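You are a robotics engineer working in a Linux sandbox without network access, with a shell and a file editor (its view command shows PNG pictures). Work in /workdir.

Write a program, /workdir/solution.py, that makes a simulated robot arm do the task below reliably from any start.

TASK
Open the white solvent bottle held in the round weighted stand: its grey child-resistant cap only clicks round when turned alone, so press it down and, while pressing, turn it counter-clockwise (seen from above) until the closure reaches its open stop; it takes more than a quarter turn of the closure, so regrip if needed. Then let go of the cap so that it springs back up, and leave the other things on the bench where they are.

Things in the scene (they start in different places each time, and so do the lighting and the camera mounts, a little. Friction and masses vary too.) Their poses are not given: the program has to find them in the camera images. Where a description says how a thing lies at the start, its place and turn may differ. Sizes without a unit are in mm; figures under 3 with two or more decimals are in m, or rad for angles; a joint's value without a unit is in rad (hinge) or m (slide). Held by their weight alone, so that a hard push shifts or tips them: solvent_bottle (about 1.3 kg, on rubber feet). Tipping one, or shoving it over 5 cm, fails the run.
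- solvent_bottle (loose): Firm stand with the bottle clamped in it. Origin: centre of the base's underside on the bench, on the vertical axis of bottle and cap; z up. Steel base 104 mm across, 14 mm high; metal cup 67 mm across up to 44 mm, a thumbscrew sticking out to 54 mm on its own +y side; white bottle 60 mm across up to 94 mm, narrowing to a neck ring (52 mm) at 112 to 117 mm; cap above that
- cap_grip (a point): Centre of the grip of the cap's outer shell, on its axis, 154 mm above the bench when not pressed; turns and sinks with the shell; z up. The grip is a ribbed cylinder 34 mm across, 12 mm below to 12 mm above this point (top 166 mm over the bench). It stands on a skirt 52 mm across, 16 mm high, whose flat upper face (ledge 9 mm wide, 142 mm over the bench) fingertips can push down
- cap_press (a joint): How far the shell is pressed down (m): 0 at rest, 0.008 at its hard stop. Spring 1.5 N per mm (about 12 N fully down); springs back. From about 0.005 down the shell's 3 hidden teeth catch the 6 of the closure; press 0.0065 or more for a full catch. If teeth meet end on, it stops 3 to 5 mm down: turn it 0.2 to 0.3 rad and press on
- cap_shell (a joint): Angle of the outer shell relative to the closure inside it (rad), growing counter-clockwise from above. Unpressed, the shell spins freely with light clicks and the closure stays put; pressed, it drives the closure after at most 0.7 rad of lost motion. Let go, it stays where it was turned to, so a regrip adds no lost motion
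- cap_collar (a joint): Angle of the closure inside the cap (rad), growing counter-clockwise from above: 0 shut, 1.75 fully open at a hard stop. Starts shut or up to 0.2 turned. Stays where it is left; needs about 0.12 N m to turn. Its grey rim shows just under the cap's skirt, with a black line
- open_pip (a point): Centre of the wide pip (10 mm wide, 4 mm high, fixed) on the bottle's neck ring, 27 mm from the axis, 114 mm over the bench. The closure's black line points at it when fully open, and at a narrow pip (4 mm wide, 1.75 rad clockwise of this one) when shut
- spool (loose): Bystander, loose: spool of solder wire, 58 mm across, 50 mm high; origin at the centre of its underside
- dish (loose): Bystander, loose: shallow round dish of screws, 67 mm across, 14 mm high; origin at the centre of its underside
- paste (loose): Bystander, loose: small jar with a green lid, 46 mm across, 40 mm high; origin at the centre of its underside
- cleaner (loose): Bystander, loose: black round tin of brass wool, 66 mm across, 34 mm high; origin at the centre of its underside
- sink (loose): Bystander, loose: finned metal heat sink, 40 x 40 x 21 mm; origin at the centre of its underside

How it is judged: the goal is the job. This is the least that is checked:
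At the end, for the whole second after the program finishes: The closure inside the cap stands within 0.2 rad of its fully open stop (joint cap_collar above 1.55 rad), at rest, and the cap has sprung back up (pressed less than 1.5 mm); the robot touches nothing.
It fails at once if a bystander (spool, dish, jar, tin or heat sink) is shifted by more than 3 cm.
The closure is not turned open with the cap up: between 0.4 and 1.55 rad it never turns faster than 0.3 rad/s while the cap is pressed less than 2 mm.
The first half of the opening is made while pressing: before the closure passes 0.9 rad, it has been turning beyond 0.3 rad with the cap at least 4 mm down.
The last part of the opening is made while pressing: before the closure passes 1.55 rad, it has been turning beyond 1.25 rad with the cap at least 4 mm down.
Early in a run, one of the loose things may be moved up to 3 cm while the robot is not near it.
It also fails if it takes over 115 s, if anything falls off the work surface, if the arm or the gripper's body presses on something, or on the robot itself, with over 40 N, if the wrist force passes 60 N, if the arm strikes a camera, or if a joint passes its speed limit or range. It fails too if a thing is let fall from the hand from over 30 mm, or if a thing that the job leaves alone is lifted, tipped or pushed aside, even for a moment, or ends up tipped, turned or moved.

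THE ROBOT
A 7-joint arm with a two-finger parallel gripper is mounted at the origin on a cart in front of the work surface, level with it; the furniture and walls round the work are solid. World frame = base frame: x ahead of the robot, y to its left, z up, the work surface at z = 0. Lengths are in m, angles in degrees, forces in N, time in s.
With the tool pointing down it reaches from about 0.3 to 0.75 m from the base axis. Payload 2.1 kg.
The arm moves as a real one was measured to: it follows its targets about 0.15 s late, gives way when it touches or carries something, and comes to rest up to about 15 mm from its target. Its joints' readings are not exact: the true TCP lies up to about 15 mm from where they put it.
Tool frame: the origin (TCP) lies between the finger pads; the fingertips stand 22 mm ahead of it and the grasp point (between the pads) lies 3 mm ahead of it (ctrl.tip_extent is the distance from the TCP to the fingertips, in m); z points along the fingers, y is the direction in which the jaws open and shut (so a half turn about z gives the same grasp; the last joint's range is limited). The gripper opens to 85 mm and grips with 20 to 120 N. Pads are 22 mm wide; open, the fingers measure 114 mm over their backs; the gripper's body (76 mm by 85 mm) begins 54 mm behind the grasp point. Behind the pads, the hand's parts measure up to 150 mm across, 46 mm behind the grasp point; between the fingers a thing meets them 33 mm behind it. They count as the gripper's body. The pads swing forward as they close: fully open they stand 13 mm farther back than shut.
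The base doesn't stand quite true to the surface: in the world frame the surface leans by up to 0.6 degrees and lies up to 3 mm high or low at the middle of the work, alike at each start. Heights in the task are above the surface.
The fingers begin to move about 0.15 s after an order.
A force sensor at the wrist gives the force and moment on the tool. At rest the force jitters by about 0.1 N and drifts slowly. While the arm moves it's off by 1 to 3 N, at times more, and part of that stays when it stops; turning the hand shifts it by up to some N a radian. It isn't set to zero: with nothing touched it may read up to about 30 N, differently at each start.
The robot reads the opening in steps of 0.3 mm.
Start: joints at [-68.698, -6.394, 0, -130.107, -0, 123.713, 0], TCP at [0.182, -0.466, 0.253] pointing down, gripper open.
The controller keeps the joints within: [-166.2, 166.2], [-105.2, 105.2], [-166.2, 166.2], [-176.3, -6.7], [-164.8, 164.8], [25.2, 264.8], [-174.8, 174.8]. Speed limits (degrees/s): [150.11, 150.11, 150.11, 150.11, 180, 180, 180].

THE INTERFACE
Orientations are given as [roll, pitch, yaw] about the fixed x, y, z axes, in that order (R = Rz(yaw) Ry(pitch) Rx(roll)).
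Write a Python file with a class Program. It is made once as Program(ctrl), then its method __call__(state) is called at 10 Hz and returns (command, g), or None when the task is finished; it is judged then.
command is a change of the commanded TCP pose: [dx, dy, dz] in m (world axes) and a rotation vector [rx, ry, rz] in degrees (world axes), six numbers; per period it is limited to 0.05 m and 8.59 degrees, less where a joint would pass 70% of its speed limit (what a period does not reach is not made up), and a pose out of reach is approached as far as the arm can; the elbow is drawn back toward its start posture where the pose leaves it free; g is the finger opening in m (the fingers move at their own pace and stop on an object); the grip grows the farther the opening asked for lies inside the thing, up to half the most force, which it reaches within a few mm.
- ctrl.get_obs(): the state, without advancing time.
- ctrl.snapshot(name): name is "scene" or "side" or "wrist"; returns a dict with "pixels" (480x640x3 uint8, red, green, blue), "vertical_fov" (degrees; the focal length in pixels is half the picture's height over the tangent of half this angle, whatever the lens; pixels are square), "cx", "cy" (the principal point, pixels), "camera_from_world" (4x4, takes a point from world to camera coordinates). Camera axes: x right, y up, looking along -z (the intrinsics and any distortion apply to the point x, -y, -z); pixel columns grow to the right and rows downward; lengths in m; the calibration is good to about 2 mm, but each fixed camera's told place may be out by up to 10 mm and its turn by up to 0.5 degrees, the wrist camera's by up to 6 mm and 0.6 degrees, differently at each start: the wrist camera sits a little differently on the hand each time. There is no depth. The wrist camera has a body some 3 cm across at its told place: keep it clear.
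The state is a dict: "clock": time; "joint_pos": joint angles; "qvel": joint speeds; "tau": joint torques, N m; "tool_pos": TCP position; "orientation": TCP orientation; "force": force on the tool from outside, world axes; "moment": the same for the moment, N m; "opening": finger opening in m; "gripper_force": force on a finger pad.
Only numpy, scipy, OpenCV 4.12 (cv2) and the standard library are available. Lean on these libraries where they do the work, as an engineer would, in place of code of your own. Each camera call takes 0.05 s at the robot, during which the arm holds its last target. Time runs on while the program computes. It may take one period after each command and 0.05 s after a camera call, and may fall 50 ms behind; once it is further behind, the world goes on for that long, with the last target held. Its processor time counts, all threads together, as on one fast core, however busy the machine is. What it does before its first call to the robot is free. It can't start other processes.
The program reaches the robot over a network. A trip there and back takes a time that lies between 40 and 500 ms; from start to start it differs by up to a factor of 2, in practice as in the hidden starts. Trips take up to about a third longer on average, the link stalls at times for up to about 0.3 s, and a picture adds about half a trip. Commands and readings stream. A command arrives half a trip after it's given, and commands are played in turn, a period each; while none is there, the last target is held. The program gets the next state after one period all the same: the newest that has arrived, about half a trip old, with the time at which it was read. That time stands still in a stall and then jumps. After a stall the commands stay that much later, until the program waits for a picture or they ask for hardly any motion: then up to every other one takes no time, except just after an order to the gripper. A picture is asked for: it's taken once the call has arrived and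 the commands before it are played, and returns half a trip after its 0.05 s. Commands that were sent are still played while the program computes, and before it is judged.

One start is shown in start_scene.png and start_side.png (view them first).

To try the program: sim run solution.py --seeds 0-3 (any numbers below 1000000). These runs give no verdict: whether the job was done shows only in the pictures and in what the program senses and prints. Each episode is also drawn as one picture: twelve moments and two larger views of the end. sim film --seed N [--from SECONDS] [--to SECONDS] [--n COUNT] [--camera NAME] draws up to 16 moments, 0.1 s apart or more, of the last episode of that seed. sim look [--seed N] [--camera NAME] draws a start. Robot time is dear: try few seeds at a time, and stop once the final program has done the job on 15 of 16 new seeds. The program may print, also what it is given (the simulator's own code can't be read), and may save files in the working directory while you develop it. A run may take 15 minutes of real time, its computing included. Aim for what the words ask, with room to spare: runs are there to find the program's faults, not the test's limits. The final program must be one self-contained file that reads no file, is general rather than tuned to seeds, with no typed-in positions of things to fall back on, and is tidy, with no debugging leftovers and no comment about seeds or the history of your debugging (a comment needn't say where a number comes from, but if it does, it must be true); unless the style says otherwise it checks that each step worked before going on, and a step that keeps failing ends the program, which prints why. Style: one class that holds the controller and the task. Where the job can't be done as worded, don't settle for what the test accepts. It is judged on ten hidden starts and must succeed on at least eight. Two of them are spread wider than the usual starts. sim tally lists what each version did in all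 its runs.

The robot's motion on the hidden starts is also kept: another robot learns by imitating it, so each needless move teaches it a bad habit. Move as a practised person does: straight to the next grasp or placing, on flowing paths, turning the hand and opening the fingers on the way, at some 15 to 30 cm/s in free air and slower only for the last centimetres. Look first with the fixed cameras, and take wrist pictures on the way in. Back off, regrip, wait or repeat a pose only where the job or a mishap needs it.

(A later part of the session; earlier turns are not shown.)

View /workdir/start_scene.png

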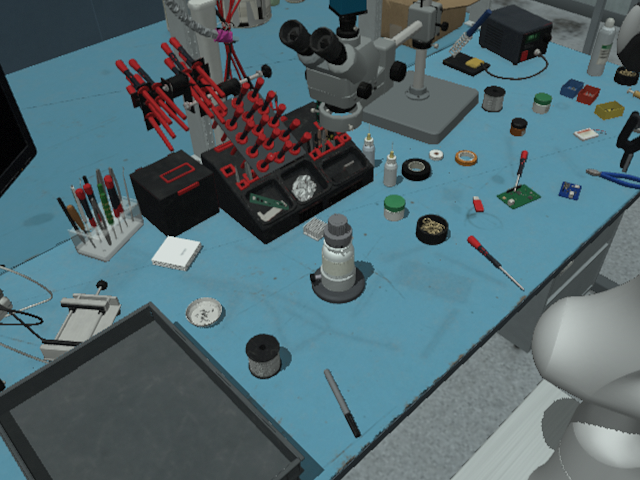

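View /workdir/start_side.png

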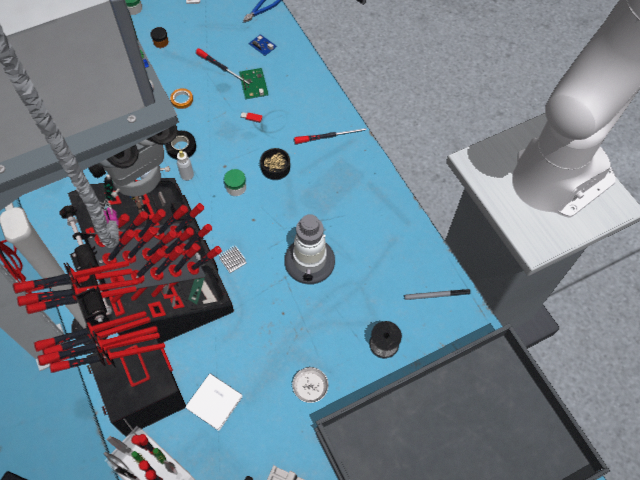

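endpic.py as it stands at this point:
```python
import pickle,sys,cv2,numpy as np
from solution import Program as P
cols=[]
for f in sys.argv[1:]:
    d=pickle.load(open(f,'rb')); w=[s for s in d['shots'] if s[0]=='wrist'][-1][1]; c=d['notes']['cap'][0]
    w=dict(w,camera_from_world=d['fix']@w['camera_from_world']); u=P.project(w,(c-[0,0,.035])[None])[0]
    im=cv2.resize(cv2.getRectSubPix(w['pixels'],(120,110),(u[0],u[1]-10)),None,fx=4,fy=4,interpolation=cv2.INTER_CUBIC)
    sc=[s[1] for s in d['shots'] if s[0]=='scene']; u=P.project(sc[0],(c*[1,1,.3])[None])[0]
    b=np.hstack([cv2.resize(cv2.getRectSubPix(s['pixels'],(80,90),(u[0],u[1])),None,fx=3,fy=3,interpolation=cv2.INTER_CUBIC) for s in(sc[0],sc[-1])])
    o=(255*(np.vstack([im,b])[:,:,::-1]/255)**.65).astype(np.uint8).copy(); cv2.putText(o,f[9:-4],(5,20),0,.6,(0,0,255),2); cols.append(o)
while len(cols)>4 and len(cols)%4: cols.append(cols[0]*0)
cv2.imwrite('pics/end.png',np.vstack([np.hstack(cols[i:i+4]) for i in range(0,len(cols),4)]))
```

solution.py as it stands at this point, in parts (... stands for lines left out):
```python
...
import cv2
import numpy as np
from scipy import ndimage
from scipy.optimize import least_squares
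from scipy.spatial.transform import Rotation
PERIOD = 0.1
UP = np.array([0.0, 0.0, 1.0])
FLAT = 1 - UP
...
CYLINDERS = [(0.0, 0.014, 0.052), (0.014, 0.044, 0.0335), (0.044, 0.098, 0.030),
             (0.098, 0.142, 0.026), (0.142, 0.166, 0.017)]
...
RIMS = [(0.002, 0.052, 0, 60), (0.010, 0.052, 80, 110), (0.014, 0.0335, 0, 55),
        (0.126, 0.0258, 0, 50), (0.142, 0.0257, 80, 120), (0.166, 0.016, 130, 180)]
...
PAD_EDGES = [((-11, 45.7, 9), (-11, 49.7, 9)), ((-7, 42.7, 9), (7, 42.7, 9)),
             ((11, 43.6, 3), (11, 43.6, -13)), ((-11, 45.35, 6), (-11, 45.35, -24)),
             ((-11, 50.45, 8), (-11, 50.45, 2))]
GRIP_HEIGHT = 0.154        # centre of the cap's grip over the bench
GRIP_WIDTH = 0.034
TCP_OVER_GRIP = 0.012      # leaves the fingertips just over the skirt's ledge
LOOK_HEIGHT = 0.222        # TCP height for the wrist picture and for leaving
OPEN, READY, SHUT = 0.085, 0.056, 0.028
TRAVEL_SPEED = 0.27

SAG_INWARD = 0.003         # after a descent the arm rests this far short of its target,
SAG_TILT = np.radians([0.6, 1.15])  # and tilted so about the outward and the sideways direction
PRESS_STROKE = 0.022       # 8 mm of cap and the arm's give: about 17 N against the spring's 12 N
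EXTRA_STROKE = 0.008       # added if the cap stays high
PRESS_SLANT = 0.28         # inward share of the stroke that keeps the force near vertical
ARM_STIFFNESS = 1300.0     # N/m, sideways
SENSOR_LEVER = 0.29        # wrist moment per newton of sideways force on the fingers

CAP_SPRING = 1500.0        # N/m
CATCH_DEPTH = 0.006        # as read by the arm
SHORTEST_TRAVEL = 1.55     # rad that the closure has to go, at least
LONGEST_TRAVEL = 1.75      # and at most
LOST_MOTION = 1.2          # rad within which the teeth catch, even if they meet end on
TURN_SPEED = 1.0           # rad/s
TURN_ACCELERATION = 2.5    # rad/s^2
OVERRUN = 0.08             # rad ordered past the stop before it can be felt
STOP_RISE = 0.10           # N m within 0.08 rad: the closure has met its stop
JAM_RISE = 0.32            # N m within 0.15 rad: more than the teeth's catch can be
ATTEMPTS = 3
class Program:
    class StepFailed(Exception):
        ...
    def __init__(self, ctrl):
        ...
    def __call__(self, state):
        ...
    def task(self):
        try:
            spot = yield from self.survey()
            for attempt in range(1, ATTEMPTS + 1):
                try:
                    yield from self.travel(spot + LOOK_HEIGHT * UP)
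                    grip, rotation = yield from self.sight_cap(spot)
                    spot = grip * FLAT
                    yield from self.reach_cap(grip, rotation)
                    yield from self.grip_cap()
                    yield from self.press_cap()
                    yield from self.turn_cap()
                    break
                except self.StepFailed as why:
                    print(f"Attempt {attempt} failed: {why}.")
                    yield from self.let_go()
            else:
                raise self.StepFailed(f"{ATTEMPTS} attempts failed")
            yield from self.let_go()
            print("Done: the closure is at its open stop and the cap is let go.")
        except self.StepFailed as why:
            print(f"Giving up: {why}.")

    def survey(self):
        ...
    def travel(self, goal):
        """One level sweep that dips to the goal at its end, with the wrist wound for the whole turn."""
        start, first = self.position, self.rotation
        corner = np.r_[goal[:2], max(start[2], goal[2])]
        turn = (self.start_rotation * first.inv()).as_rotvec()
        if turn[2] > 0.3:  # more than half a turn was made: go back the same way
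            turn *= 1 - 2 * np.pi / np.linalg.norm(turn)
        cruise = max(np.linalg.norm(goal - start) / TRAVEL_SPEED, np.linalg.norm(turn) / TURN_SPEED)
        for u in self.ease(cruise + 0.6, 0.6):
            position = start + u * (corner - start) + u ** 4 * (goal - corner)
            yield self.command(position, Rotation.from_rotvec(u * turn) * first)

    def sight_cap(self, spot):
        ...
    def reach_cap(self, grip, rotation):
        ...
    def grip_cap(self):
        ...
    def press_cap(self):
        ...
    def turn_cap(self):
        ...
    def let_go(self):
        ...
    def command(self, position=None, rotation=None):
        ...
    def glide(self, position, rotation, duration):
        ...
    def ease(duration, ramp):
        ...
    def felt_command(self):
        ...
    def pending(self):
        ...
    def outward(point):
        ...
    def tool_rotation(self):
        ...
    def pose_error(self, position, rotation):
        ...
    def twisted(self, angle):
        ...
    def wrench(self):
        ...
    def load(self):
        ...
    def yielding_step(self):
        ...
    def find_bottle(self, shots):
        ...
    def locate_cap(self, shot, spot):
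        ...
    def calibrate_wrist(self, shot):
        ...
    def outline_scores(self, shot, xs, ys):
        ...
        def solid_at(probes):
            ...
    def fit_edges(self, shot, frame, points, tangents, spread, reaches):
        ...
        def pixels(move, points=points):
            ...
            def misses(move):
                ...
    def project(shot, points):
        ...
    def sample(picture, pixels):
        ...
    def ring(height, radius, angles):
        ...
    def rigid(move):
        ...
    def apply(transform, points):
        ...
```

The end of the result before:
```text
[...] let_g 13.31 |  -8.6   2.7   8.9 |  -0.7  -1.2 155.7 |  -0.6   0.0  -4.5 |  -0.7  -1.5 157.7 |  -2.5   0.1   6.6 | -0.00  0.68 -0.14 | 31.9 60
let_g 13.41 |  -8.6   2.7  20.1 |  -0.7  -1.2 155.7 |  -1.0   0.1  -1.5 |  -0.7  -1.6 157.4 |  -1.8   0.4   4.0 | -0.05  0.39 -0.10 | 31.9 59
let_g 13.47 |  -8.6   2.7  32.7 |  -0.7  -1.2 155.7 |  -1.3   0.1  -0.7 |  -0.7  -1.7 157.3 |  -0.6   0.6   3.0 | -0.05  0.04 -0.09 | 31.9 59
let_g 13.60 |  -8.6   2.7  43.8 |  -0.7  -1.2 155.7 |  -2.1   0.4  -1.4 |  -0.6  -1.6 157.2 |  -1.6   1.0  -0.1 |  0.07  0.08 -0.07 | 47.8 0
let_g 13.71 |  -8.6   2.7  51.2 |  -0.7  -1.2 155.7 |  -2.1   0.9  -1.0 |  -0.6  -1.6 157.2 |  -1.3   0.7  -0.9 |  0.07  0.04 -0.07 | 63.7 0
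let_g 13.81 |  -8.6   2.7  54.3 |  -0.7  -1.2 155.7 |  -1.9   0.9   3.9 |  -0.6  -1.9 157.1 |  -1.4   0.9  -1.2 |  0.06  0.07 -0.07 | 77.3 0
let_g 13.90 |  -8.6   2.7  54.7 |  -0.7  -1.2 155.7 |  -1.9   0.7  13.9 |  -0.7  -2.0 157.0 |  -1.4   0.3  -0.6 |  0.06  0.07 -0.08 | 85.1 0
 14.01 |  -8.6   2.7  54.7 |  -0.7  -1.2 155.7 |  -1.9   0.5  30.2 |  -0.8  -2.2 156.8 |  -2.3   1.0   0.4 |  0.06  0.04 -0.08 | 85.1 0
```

```bash
cd /workdir; python3 - <<'E'
s=open('solution.py').read()
s=s.replace('''        if turn[2] > 0.3:  # more than half a turn was made: go back the same way
            turn *= 1 - 2 * np.pi / np.linalg.norm(turn)
''','')
s=s.replace('''"""One level sweep that dips to the goal at its end, with the wrist wound for the whole turn."""''','''"""One level sweep that dips to the goal; the hand's start heading leaves room for the whole turn."""''')
s=s.replace('''print("Done: the closure is at its open stop and the cap is let go.")''','''print(f"Done: the closure met its open stop after {self.driven:.2f} rad and the cap is let go.")''')
s=s.replace('''SAG_INWARD = 0.003         # after a descent the arm rests this far short of its target,
SAG_TILT = np.radians([0.6, 1.15])  # and tilted so about the outward and the sideways direction
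''','''# After a descent the arm rests short of its target, tilted about the outward and sideways directions.
SAG_INWARD = 0.003
SAG_TILT = np.radians([0.6, 1.15])

''')
open('solution.py','w').write(s)
E
sed -n 1,270p solution.py; sim run solution.py --seeds 100-103
```

```text
"""Open the child-resistant cap of the solvent bottle: look, grip, press, turn to the stop, let go."""
import cv2
import numpy as np
from scipy import ndimage
from scipy.optimize import least_squares
from scipy.spatial.transform import Rotation

PERIOD = 0.1
UP = np.array([0.0, 0.0, 1.0])
FLAT = 1 - UP

# Stand, bottle and cap as stacked cylinders: (bottom, top, radius).
CYLINDERS = [(0.0, 0.014, 0.052), (0.014, 0.044, 0.0335), (0.044, 0.098, 0.030),
             (0.098, 0.142, 0.026), (0.142, 0.166, 0.017)]
# Their rims that show clearly to the wrist camera: (height, radius, from, to), the arc given in
# degrees to either side of the direction toward the camera.
RIMS = [(0.002, 0.052, 0, 60), (0.010, 0.052, 80, 110), (0.014, 0.0335, 0, 55),
        (0.126, 0.0258, 0, 50), (0.142, 0.0257, 80, 120), (0.166, 0.016, 130, 180)]
# Straight edges of a fully open finger pad: end points in the tool frame, mm.
PAD_EDGES = [((-11, 45.7, 9), (-11, 49.7, 9)), ((-7, 42.7, 9), (7, 42.7, 9)),
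             ((11, 43.6, 3), (11, 43.6, -13)), ((-11, 45.35, 6), (-11, 45.35, -24)),
             ((-11, 50.45, 8), (-11, 50.45, 2))]

GRIP_HEIGHT = 0.154        # centre of the cap's grip over the bench
GRIP_WIDTH = 0.034
TCP_OVER_GRIP = 0.012      # leaves the fingertips just over the skirt's ledge
LOOK_HEIGHT = 0.222        # TCP height for the wrist picture and for leaving
OPEN, READY, SHUT = 0.085, 0.056, 0.028
TRAVEL_SPEED = 0.27

# After a descent the arm rests short of its target, tilted about the outward and sideways directions.
SAG_INWARD = 0.003
SAG_TILT = np.radians([0.6, 1.15])

PRESS_STROKE = 0.022       # 8 mm of cap and the arm's give: about 17 N against the spring's 12 N
EXTRA_STROKE = 0.008       # added if the cap stays high
PRESS_SLANT = 0.28         # inward share of the stroke that keeps the force near vertical
ARM_STIFFNESS = 1300.0     # N/m, sideways
SENSOR_LEVER = 0.29        # wrist moment per newton of sideways force on the fingers

CAP_SPRING = 1500.0        # N/m
CATCH_DEPTH = 0.006        # as read by the arm
SHORTEST_TRAVEL = 1.55     # rad that the closure has to go, at least
LONGEST_TRAVEL = 1.75      # and at most
LOST_MOTION = 1.2          # rad within which the teeth catch, even if they meet end on
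TURN_SPEED = 1.0           # rad/s
TURN_ACCELERATION = 2.5    # rad/s^2
OVERRUN = 0.08             # rad ordered past the stop before it can be felt
STOP_RISE = 0.10           # N m within 0.08 rad: the closure has met its stop
JAM_RISE = 0.32            # N m within 0.15 rad: more than the teeth's catch can be
ATTEMPTS = 3


class Program:
    class StepFailed(Exception):
        pass

    def __init__(self, ctrl):
        self.ctrl = ctrl
        self.state = ctrl.get_obs()
        self.position = np.array(self.state["tool_pos"], float)  # commanded pose
        self.rotation = self.start_rotation = self.tool_rotation()
        self.opening = OPEN
        self.sent = [(self.position, self.rotation)]
        self.delay = 5               # periods from an order to the reading that shows it
        self.mount_fix = np.eye(4)   # true wrist camera from the told one
        self.tare = np.zeros(6)
        self.rest_command = None     # commanded and measured TCP height with the cap held, unpressed
        self.rest_height = None
        self.windup = 0.0            # twist to take back before letting go
        self.driven = 0.0            # how far the closure has been turned
        self.steps = self.task()

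    def __call__(self, state):
        self.state = state
        return next(self.steps, None)

    # ---------------------------------------------------------------- task

    def task(self):
        try:
            spot = yield from self.survey()
            for attempt in range(1, ATTEMPTS + 1):
                try:
                    yield from self.travel(spot + LOOK_HEIGHT * UP)
                    grip, rotation = yield from self.sight_cap(spot)
                    spot = grip * FLAT
                    yield from self.reach_cap(grip, rotation)
                    yield from self.grip_cap()
                    yield from self.press_cap()
                    yield from self.turn_cap()
                    break
                except self.StepFailed as why:
                    print(f"Attempt {attempt} failed: {why}.")
                    yield from self.let_go()
            else:
                raise self.StepFailed(f"{ATTEMPTS} attempts failed")
            yield from self.let_go()
            print(f"Done: the closure met its open stop after {self.driven:.2f} rad and the cap is let go.")
        except self.StepFailed as why:
            print(f"Giving up: {why}.")

    def survey(self):
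        """Find the bottle with the fixed cameras; calibrate the wrist camera and time the link."""
        for _ in range(ATTEMPTS):
            began = self.ctrl.get_obs()["clock"]
            shots = [self.ctrl.snapshot(name) for name in ("scene", "side", "wrist")]
            self.state = self.ctrl.get_obs()
            trip = ((self.state["clock"] - began) / len(shots) - 0.05) / 1.5
            self.delay = int(np.clip(round((trip + 0.3) / PERIOD), 3, 10))
            spot, match = self.find_bottle(shots[:2])
            pad_match = self.calibrate_wrist(shots[2])
            if match > 0.45 and pad_match > 0.6:
                return spot
            yield self.command()
        raise self.StepFailed(f"bottle (match {match:.2f}) or finger pads ({pad_match:.2f}) not made out")

    def travel(self, goal):
        """One level sweep that dips to the goal; the hand's start heading leaves room for the whole turn."""
        start, first = self.position, self.rotation
        corner = np.r_[goal[:2], max(start[2], goal[2])]
        turn = (self.start_rotation * first.inv()).as_rotvec()
        cruise = max(np.linalg.norm(goal - start) / TRAVEL_SPEED, np.linalg.norm(turn) / TURN_SPEED)
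        for u in self.ease(cruise + 0.6, 0.6):
            position = start + u * (corner - start) + u ** 4 * (goal - corner)
            yield self.command(position, Rotation.from_rotvec(u * turn) * first)

    def sight_cap(self, spot):
        """The TCP pose for the grip, from a wrist picture."""
        for _ in range(ATTEMPTS):
            shot = self.ctrl.snapshot("wrist")
            self.state = self.ctrl.get_obs()
            centre, axis, match = self.locate_cap(shot, spot)
            tcp = self.state["tool_pos"]
            well_placed = np.hypot(*(centre - tcp)[:2]) < 0.035
            if match > (0.77 if well_placed else 0.87) and axis[2] > np.cos(np.radians(6)):
                # The bottle stands upright, so its seeming lean is the error of the hand's reading.
                lean = Rotation.align_vectors([axis], [UP])[0]
                grip = tcp + lean.inv().apply(centre - tcp) + TCP_OVER_GRIP * UP
                square = Rotation.align_vectors([-axis], [self.rotation.apply(UP)])[0]
                return grip, square * self.rotation
            spot = centre * FLAT
            yield from self.glide(spot + (self.position[2] + 0.01) * UP, self.rotation, 0.7)
        raise self.StepFailed(f"the wrist camera does not make out the cap (match {match:.2f})")

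    def reach_cap(self, grip, rotation):
        """Come down round the cap, taking out the arm's standing error on the way."""
        start, first = self.position, self.rotation
        turn = (rotation * first.inv()).as_rotvec()
        across = self.ease(0.4 + np.linalg.norm((grip - start)[:2]) / 0.12, 0.25)
        down = np.r_[np.zeros(max(len(across) - 6, 0)), 1 - (1 - self.ease(1.3, 0.3)) ** 1.6]
        outward = self.outward(grip)
        bias = np.r_[-SAG_INWARD * outward, SAG_TILT @ [outward, np.cross(UP, outward)]]
        free_force = self.state["force"]
        self.opening = READY
        for k in range(len(down) + 35):
            a, d = across[min(k, len(across) - 1)], down[min(k, len(down) - 1)]
            learn_across = k >= len(across) + self.delay
            learn_down = k >= len(down) + self.delay
            gain = 0.4 * np.array([learn_across, learn_across, learn_down, learn_across, learn_across, 0])
            bias += gain * (self.pose_error(*self.felt_command()) - bias)
            yield self.command(start + [a, a, d] * (grip - start - bias[:3]),
                               Rotation.from_rotvec(a * (turn - bias[3:])) * first)
            if np.linalg.norm(self.state["force"] - free_force) > 9:
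                raise self.StepFailed("the fingers met something on the way down")
            error = self.pose_error(grip, rotation)
            error[2] += self.pending()[2]
            miss = max(np.hypot(*error[:2]) / 0.0015, abs(error[2]) / 0.004,
                       np.hypot(*error[3:5]) / np.radians(1.2))
            if k >= len(down) - 1 and miss < 1 + 0.06 * (k - len(down) + 1):
                return
        raise self.StepFailed("the hand does not settle round the cap")

    def grip_cap(self):
        self.opening = SHUT
        untouched = [self.wrench()]
        for _ in range(25):
            yield self.command()
            if self.state["gripper_force"] > 15:
                break
            if self.state["opening"] > GRIP_WIDTH + 0.008:
                untouched.append(self.wrench())
        if self.state["gripper_force"] <= 15 or abs(self.state["opening"] - GRIP_WIDTH) > 0.005:
            raise self.StepFailed(f"no grip on the cap (opening {self.state['opening']:.3f} m)")
        self.tare = np.mean(untouched[-3:], axis=0)
        self.rest_command = self.position[2]
        self.rest_height = self.state["tool_pos"][2] + max(self.load()[2], 0) / CAP_SPRING

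    def press_cap(self):
        """Set the target so far down that the yielding arm holds the cap at its hard stop."""
        slant = UP + PRESS_SLANT * self.outward(self.position)
        yield from self.glide(self.position - PRESS_STROKE * slant, self.rotation, 0.7)
        for _ in range(20):
            if self.load()[2] > 5:
                return
            yield self.command()
        raise self.StepFailed("the cap does not push back when pressed")

    def turn_cap(self):
        """Keep pressing; turn briskly as far as the stop cannot be, then feel for it.

        The sensor's zero drifts as the hand turns, so the teeth's catch and the stop are
        told by how steeply the torque rises with the angle, not by its level.
        """
        first, before = self.state["joint_pos"][6], self.driven
        lowest = self.position[2] - EXTRA_STROKE
        creep = OVERRUN / (self.delay * PERIOD)
        angle = ordered = speed = slack = catch_rise = 0.0
        angles, torques = [], []
        for _ in range(250):
            angle = max(angle, np.radians(first - self.state["joint_pos"][6]))
            angles.append(angle)
            torques.append(-self.load()[5])
            rise, sharp_rise = torques[-1] - np.interp([angle - 0.15, angle - 0.08], angles, torques)
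            if rise > catch_rise and before + angle < LOST_MOTION:
                catch_rise, slack = rise, np.clip(angle - 0.1, 0, angles[-2])
            self.driven = before + angle - slack
            self.windup = min(ordered - angle, 2 * OVERRUN) + 0.07
            shallow = self.rest_height - self.state["tool_pos"][2] < CATCH_DEPTH

            if shallow and angle > LOST_MOTION:
                raise self.StepFailed("the cap does not stay down far enough for the teeth to catch")
            near_stop = self.driven > SHORTEST_TRAVEL - 0.1
            if near_stop and (rise > JAM_RISE or sharp_rise > STOP_RISE and angle > 0.25):
                return
            if rise > JAM_RISE:
                raise self.StepFailed(f"the closure jams after {self.driven:.2f} rad")
            if angle > LOST_MOTION + LONGEST_TRAVEL:
                raise self.StepFailed("no stop was felt")

            clear = slack + max(SHORTEST_TRAVEL - before, 0) + 0.03
            braking = np.sqrt(creep ** 2 + TURN_ACCELERATION * max(clear - ordered - speed * PERIOD, 0))
            leash = max(max(clear, angle) + OVERRUN + 0.06 - ordered, 0) / PERIOD
            speed = min(speed + TURN_ACCELERATION * PERIOD, TURN_SPEED, braking, leash)
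            ordered += speed * PERIOD
            position = self.position + self.yielding_step()
            if shallow and angle > 0.2:
                position[2] = max(position[2] - 0.002, lowest)
            yield self.command(position, self.twisted(speed * PERIOD))
        raise self.StepFailed("the turn does not get on")

    def let_go(self):
        """Ease the twist and the press if the cap is held, then open and rise clear."""
        if self.rest_command is not None:
            start, lift = self.position, self.rest_command - self.position[2] - 0.002
            untwist = np.r_[np.diff(self.ease(0.3, 0.15), prepend=0), 0, 0] * self.windup
            for u, angle in zip(self.ease(0.5, 0.25), untwist):
                yield self.command(start + u * lift * UP, self.twisted(-angle))
        self.opening, self.rest_command, self.windup = OPEN, None, 0.0
        yield from self.glide(np.r_[self.position[:2], LOOK_HEIGHT], self.rotation, 0.9)
        for _ in range(20):
            if self.state["opening"] > READY:
                return
            yield self.command()
        raise self.StepFailed("the fingers do not open")

    # ---------------------------------------------------------------- motion and touch

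    def command(self, position=None, rotation=None):
        """The order that takes the commanded pose to the given one."""
        position = self.position if position is None else position
        rotation = self.rotation if rotation is None else rotation
        step = np.r_[position - self.position, (rotation * self.rotation.inv()).as_rotvec(degrees=True)]
        self.position, self.rotation = position, rotation
        self.sent.append((position, rotation))
        return step, self.opening

    def glide(self, position, rotation, duration):
        start, first = self.position, self.rotation
        turn = (rotation * first.inv()).as_rotvec()
seed 100: ran (13.22 s, 0.28 s of it while the program computed)
  peaks (forces smoothed over 0.04 s; joint_speed as a share of its limit): {'wrist_N': 16.83, 'joint_speed': 0.32}
  printed:
    Done: the closure met its open stop after 1.64 rad and the cap is let go.
seed 101: ran (14.22 s, 0.14 s of it while the program computed)
  peaks (forces smoothed over 0.04 s; joint_speed as a share of its limit): {'wrist_N': 16.94, 'joint_speed': 0.32}
  printed:
    Done: the closure met its open stop after 1.70 rad and the cap is let go.
seed 102: ran (13.61 s, 0.15 s of it while the program computed)
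  peaks (forces smoothed over 0.04 s; joint_speed as a share of its limit): {'wrist_N': 17.77, 'joint_speed': 0.32}
  printed:
    Done: the closure met its open stop after 1.71 rad and the cap is let go.
seed 103: ran (13.51 s, 0.12 s of it while the program computed)
  peaks (forces smoothed over 0.04 s; joint_speed as a share of its limit): {'wrist_N': 17.78, 'joint_speed': 0.32}
  printed:
    Done: the closure met its open stop after 1.72 rad and the cap is let go.
seed 100 drawn, picture: /workdir/pics/film_29_100.png
seed 101 drawn, picture: /workdir/pics/film_29_101.png
seed 102 drawn, picture: /workdir/pics/film_29_102.png
seed 103 drawn, picture: /workdir/pics/film_29_103.png
4 run
```

```bash
cd /workdir; cat > crop.py <<'E'
import sys,glob,cv2,numpy as np
o=[]
for s in sys.argv[1:]:
    im=cv2.imread(glob.glob(f'pics/film_*_{s}.png')[-1])[675:,:600][150:290,220:400]
    im=(255*(cv2.resize(im,None,fx=2.7,fy=2.7,interpolation=cv2.INTER_CUBIC)/255)**.7).astype(np.uint8); cv2.putText(im,s,(5,20),0,.7,(0,0,255),2); o.append(im)
cv2.imwrite('pics/end.png',np.vstack([np.hstack(o[i:i+4]) for i in range(0,len(o),4)]))
E
sim run solution.py --seeds 104-107 | grep -v -e drawn -e printed; python3 crop.py $(seq 100 107)
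```

View /workdir/pics/end.png

```text
seed 104: ran (13.95 s, 0.14 s of it while the program computed)
  peaks (forces smoothed over 0.04 s; joint_speed as a share of its limit): {'wrist_N': 15.51, 'joint_speed': 0.32}
    Done: the closure met its open stop after 1.75 rad and the cap is let go.
seed 105: ran (13.68 s, 0.1 s of it while the program computed)
  peaks (forces smoothed over 0.04 s; joint_speed as a share of its limit): {'wrist_N': 16.47, 'joint_speed': 0.32}
    Done: the closure met its open stop after 1.69 rad and the cap is let go.
seed 106: ran (13.5 s, 0.12 s of it while the program computed)
  peaks (forces smoothed over 0.04 s; joint_speed as a share of its limit): {'wrist_N': 16.6, 'joint_speed': 0.32}
    Done: the closure met its open stop after 1.67 rad and the cap is let go.
seed 107: ran (13.66 s, 0.12 s of it while the program computed)
  peaks (forces smoothed over 0.04 s; joint_speed as a share of its limit): {'wrist_N': 17.47, 'joint_speed': 0.32}
    Done: the closure met its open stop after 1.77 rad and the cap is let go.
4 run
```

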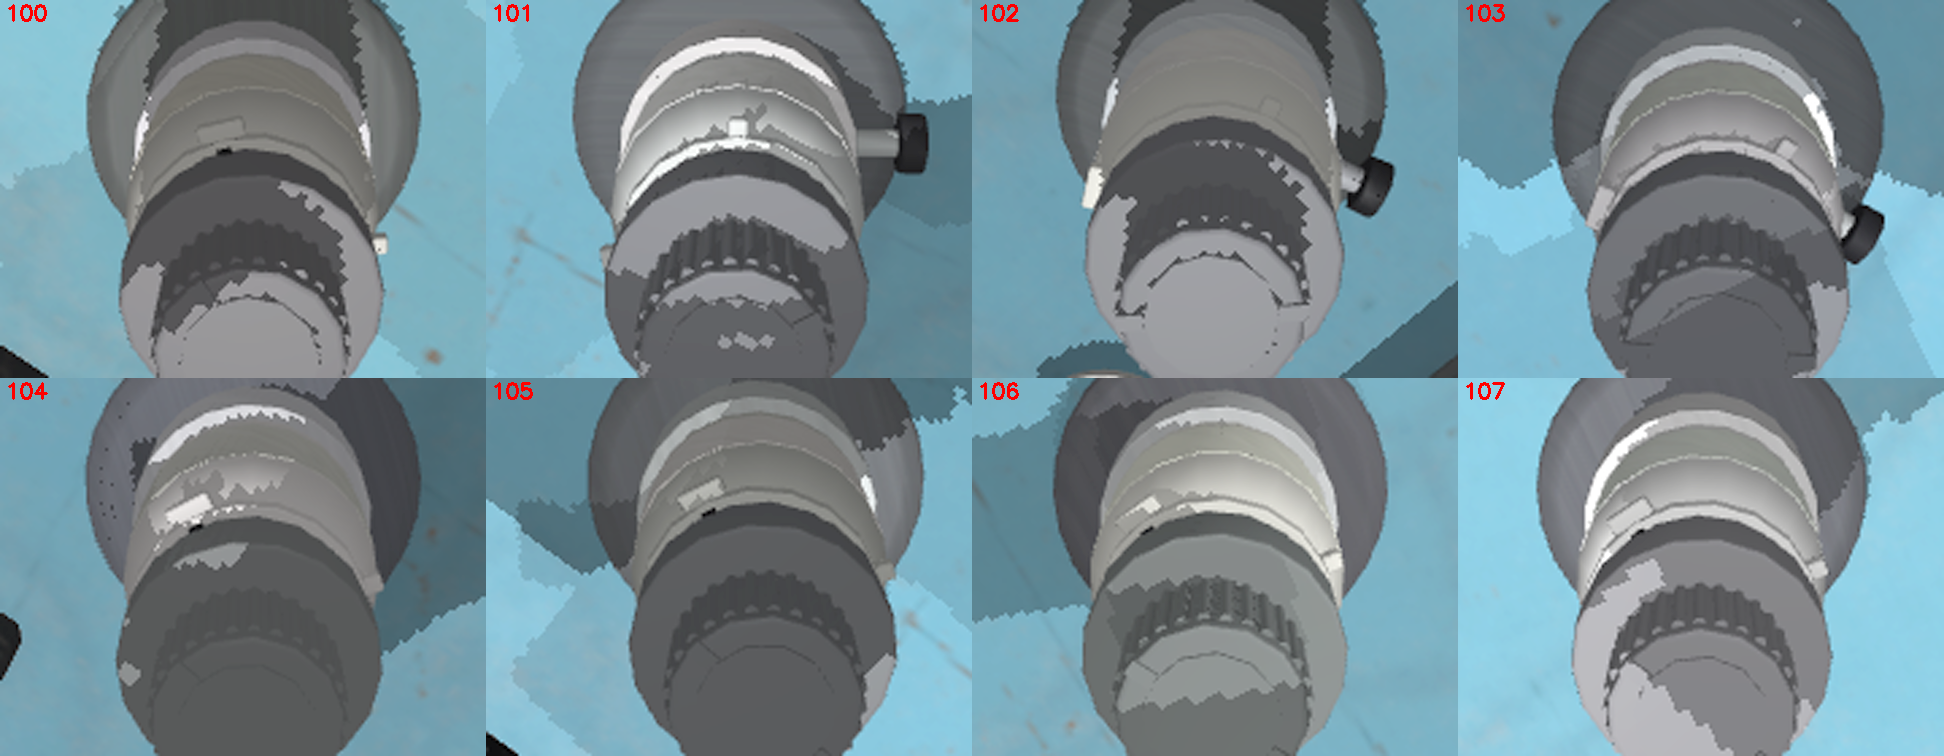

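```bash
cd /workdir; sim run solution.py --seeds 108-111 | grep -v -e drawn -e printed; sim run solution.py --seeds 112-115 | grep -v -e drawn -e printed; python3 crop.py $(seq 108 115); sim tally; ls pics/film_*_113.png
```

View /workdir/pics/end.png

```text
seed 108: ran (14.87 s, 0.15 s of it while the program computed)
  peaks (forces smoothed over 0.04 s; joint_speed as a share of its limit): {'wrist_N': 17.42, 'joint_speed': 0.32}
    Done: the closure met its open stop after 1.85 rad and the cap is let go.
seed 109: ran (14.49 s, 0.18 s of it while the program computed)
  peaks (forces smoothed over 0.04 s; joint_speed as a share of its limit): {'wrist_N': 17.79, 'joint_speed': 0.32}
    Done: the closure met its open stop after 1.69 rad and the cap is let go.
seed 110: ran (14.64 s, 0.13 s of it while the program computed)
  peaks (forces smoothed over 0.04 s; joint_speed as a share of its limit): {'wrist_N': 16.59, 'joint_speed': 0.32}
    Done: the closure met its open stop after 1.78 rad and the cap is let go.
seed 111: ran (14.16 s, 0.15 s of it while the program computed)
  peaks (forces smoothed over 0.04 s; joint_speed as a share of its limit): {'wrist_N': 17.68, 'joint_speed': 0.32}
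    Done: the closure met its open stop after 1.75 rad and the cap is let go.
4 run
seed 112: ran (15.04 s, 0.12 s of it while the program computed)
  peaks (forces smoothed over 0.04 s; joint_speed as a share of its limit): {'wrist_N': 17.66, 'joint_speed': 0.32}
    Done: the closure met its open stop after 1.83 rad and the cap is let go.
seed 113: ran (13.48 s, 0.17 s of it while the program computed)
  peaks (forces smoothed over 0.04 s; joint_speed as a share of its limit): {'wrist_N': 16.52, 'joint_speed': 0.32}
    Done: the closure met its open stop after 1.67 rad and the cap is let go.
seed 114: ran (13.24 s, 0.15 s of it while the program computed)
  peaks (forces smoothed over 0.04 s; joint_speed as a share of its limit): {'wrist_N': 15.94, 'joint_speed': 0.32}
    Done: the closure met its open stop after 1.75 rad and the cap is let go.
seed 115: ran (16.31 s, 0.23 s of it while the program computed)
  peaks (forces smoothed over 0.04 s; joint_speed as a share of its limit): {'wrist_N': 17.55, 'joint_speed': 0.32}
    Done: the closure met its open stop after 1.85 rad and the cap is let go.
4 run
versions 1-1: 1 runs
version 2, grab.py: 7 runs, on seeds 1-7; peak wrist force 0 N, highest fall 0 mm, largest shift of a thing to be left alone 0 mm
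version 3, ex1.py: 2 runs, on seeds 0,4; peak wrist force 1 N, highest fall 0 mm, largest shift of a thing to be left alone 0 mm
version 4, dev.py: 1 runs, on seeds 0; peak wrist force 17 N, highest fall 0 mm, largest shift of a thing to be left alone 0 mm
version 5, dev.py: 4 runs, on seeds 1-4; peak wrist force 21 N, highest fall 0 mm, largest shift of a thing to be left alone 0 mm
version 6, dev.py: 4 runs, on seeds 5-8; peak wrist force 18 N, highest fall 0 mm, largest shift of a thing to be left alone 0 mm
version 7, dev.py: 1 runs, on seeds 5; peak wrist force 18 N, highest fall 0 mm, largest shift of a thing to be left alone 0 mm
version 8, dev_off.py: 1 runs, on seeds 9; peak wrist force 16 N, highest fall 0 mm, largest shift of a thing to be left alone 0 mm
version 9, dev_off.py: 1 runs, on seeds 10; peak wrist force 16 N, highest fall 0 mm, largest shift of a thing to be left alone 0 mm
version 10, dev_off.py: 1 runs, on seeds 11; peak wrist force 17 N, highest fall 0 mm, largest shift of a thing to be left alone 0 mm
version 11, dev_off.py: 1 runs, on seeds 12; peak wrist force 16 N, highest fall 0 mm, largest shift of a thing to be left alone 0 mm
version 12, dev_off.py: 1 runs, on seeds 9; peak wrist force 19 N, highest fall 0 mm, largest shift of a thing to be left alone 0 mm
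version 13, solution.py as it stands: 16 runs, on seeds 100-115; peak wrist force 18 N, highest fall 0 mm, largest shift of a thing to be left alone 0 mm
pics/film_41_113.png
```

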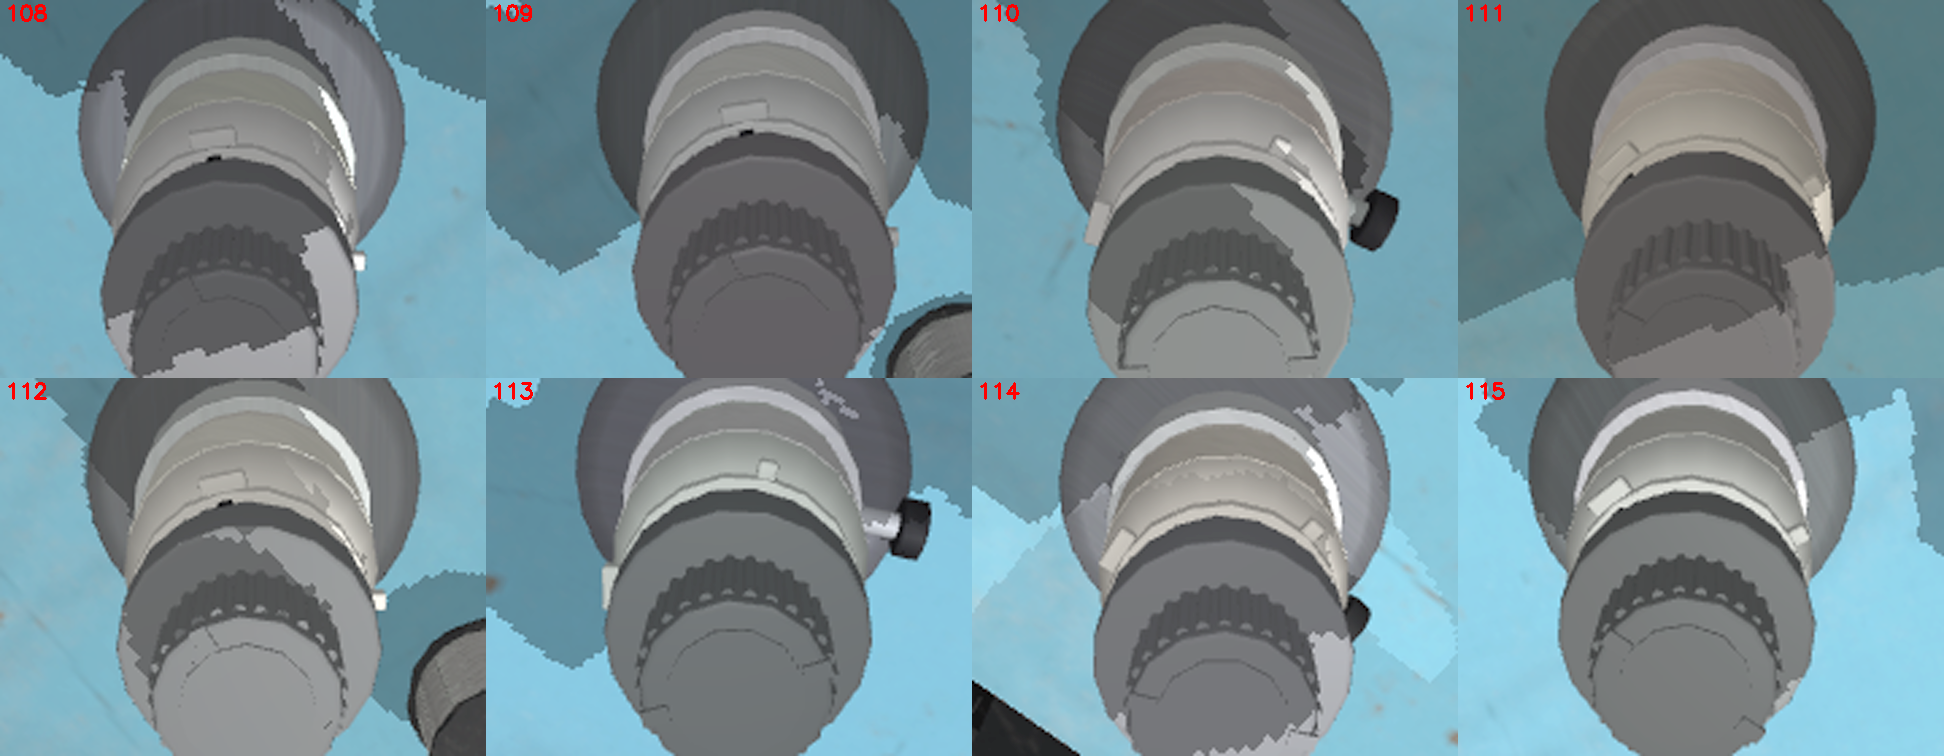

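```bash
cd /workdir; sim film --seed 115 --from 13.9 --to 14.8 --n 4 --camera wrist; python3 -c "
import cv2,glob,os
f=max(glob.glob('pics/part*115*'),key=os.path.getmtime); im=cv2.imread(f); print(f,im.shape); cv2.imwrite('pics/z.png',cv2.resize(im,None,fx=1900/im.shape[1],fy=1900/im.shape[1],interpolation=cv2.INTER_CUBIC))"; ls pics/film_*_115.png
```

View /workdir/pics/z.png

View /workdir/pics/film_41_115.png

```text
picture: /workdir/pics/part_1_115.png
pics/part_1_115.png (900, 1200, 3)
pics/film_41_115.png
```

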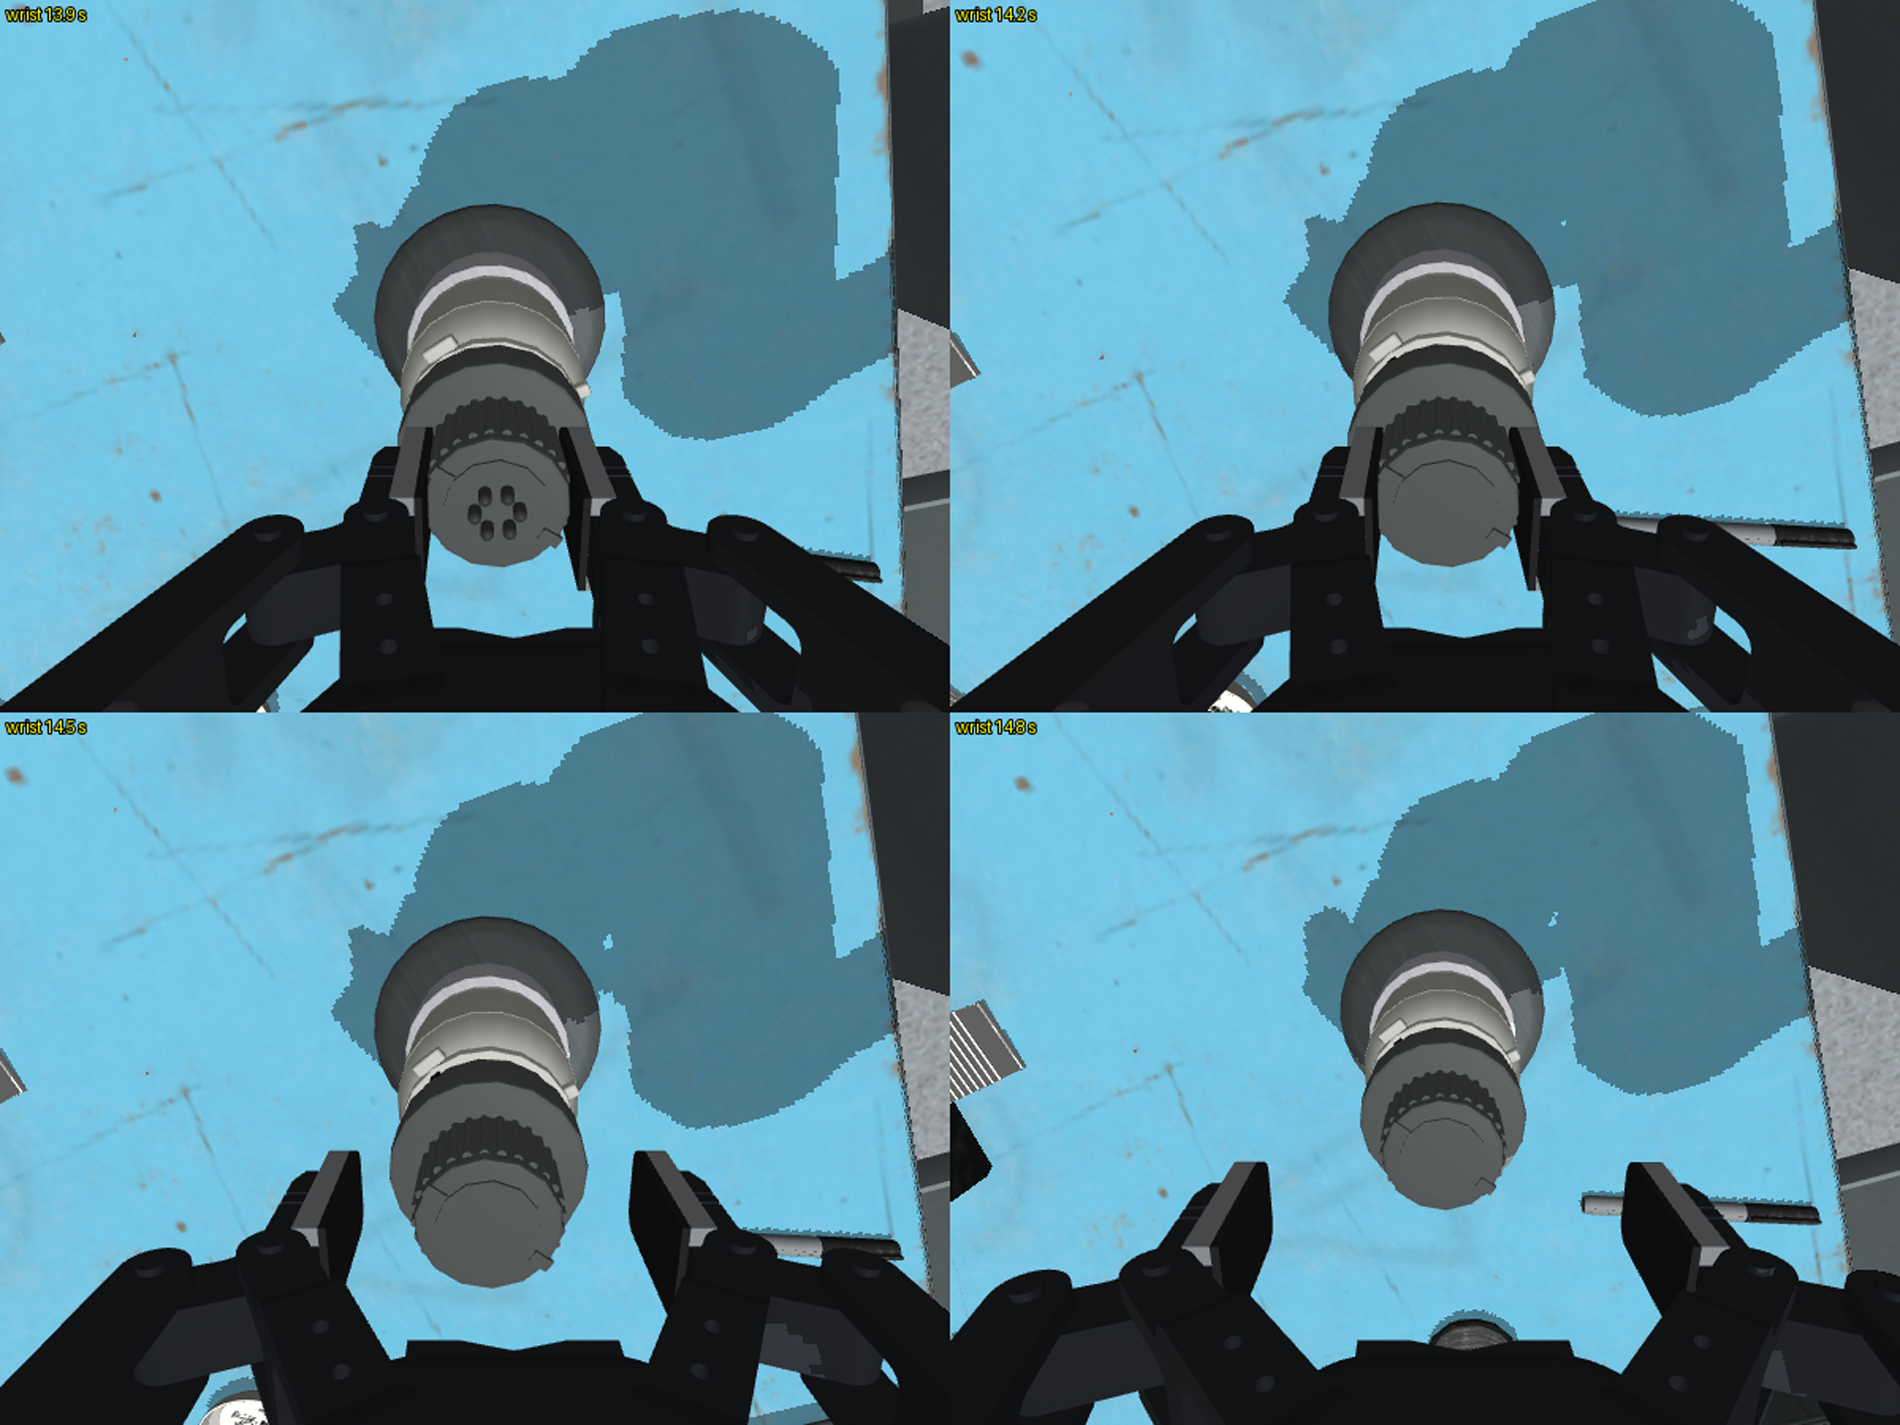

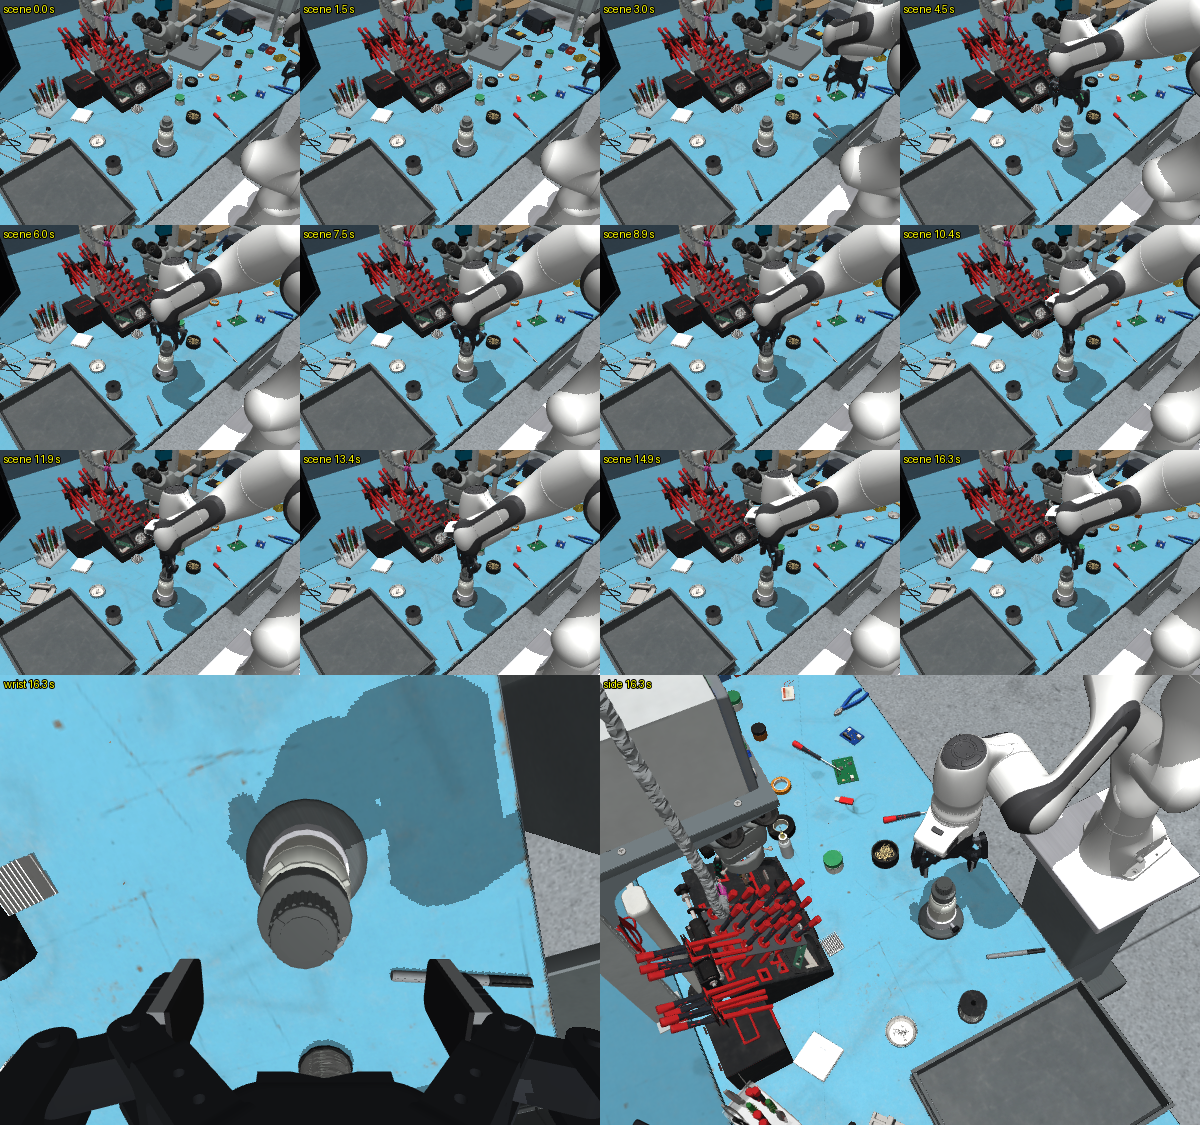

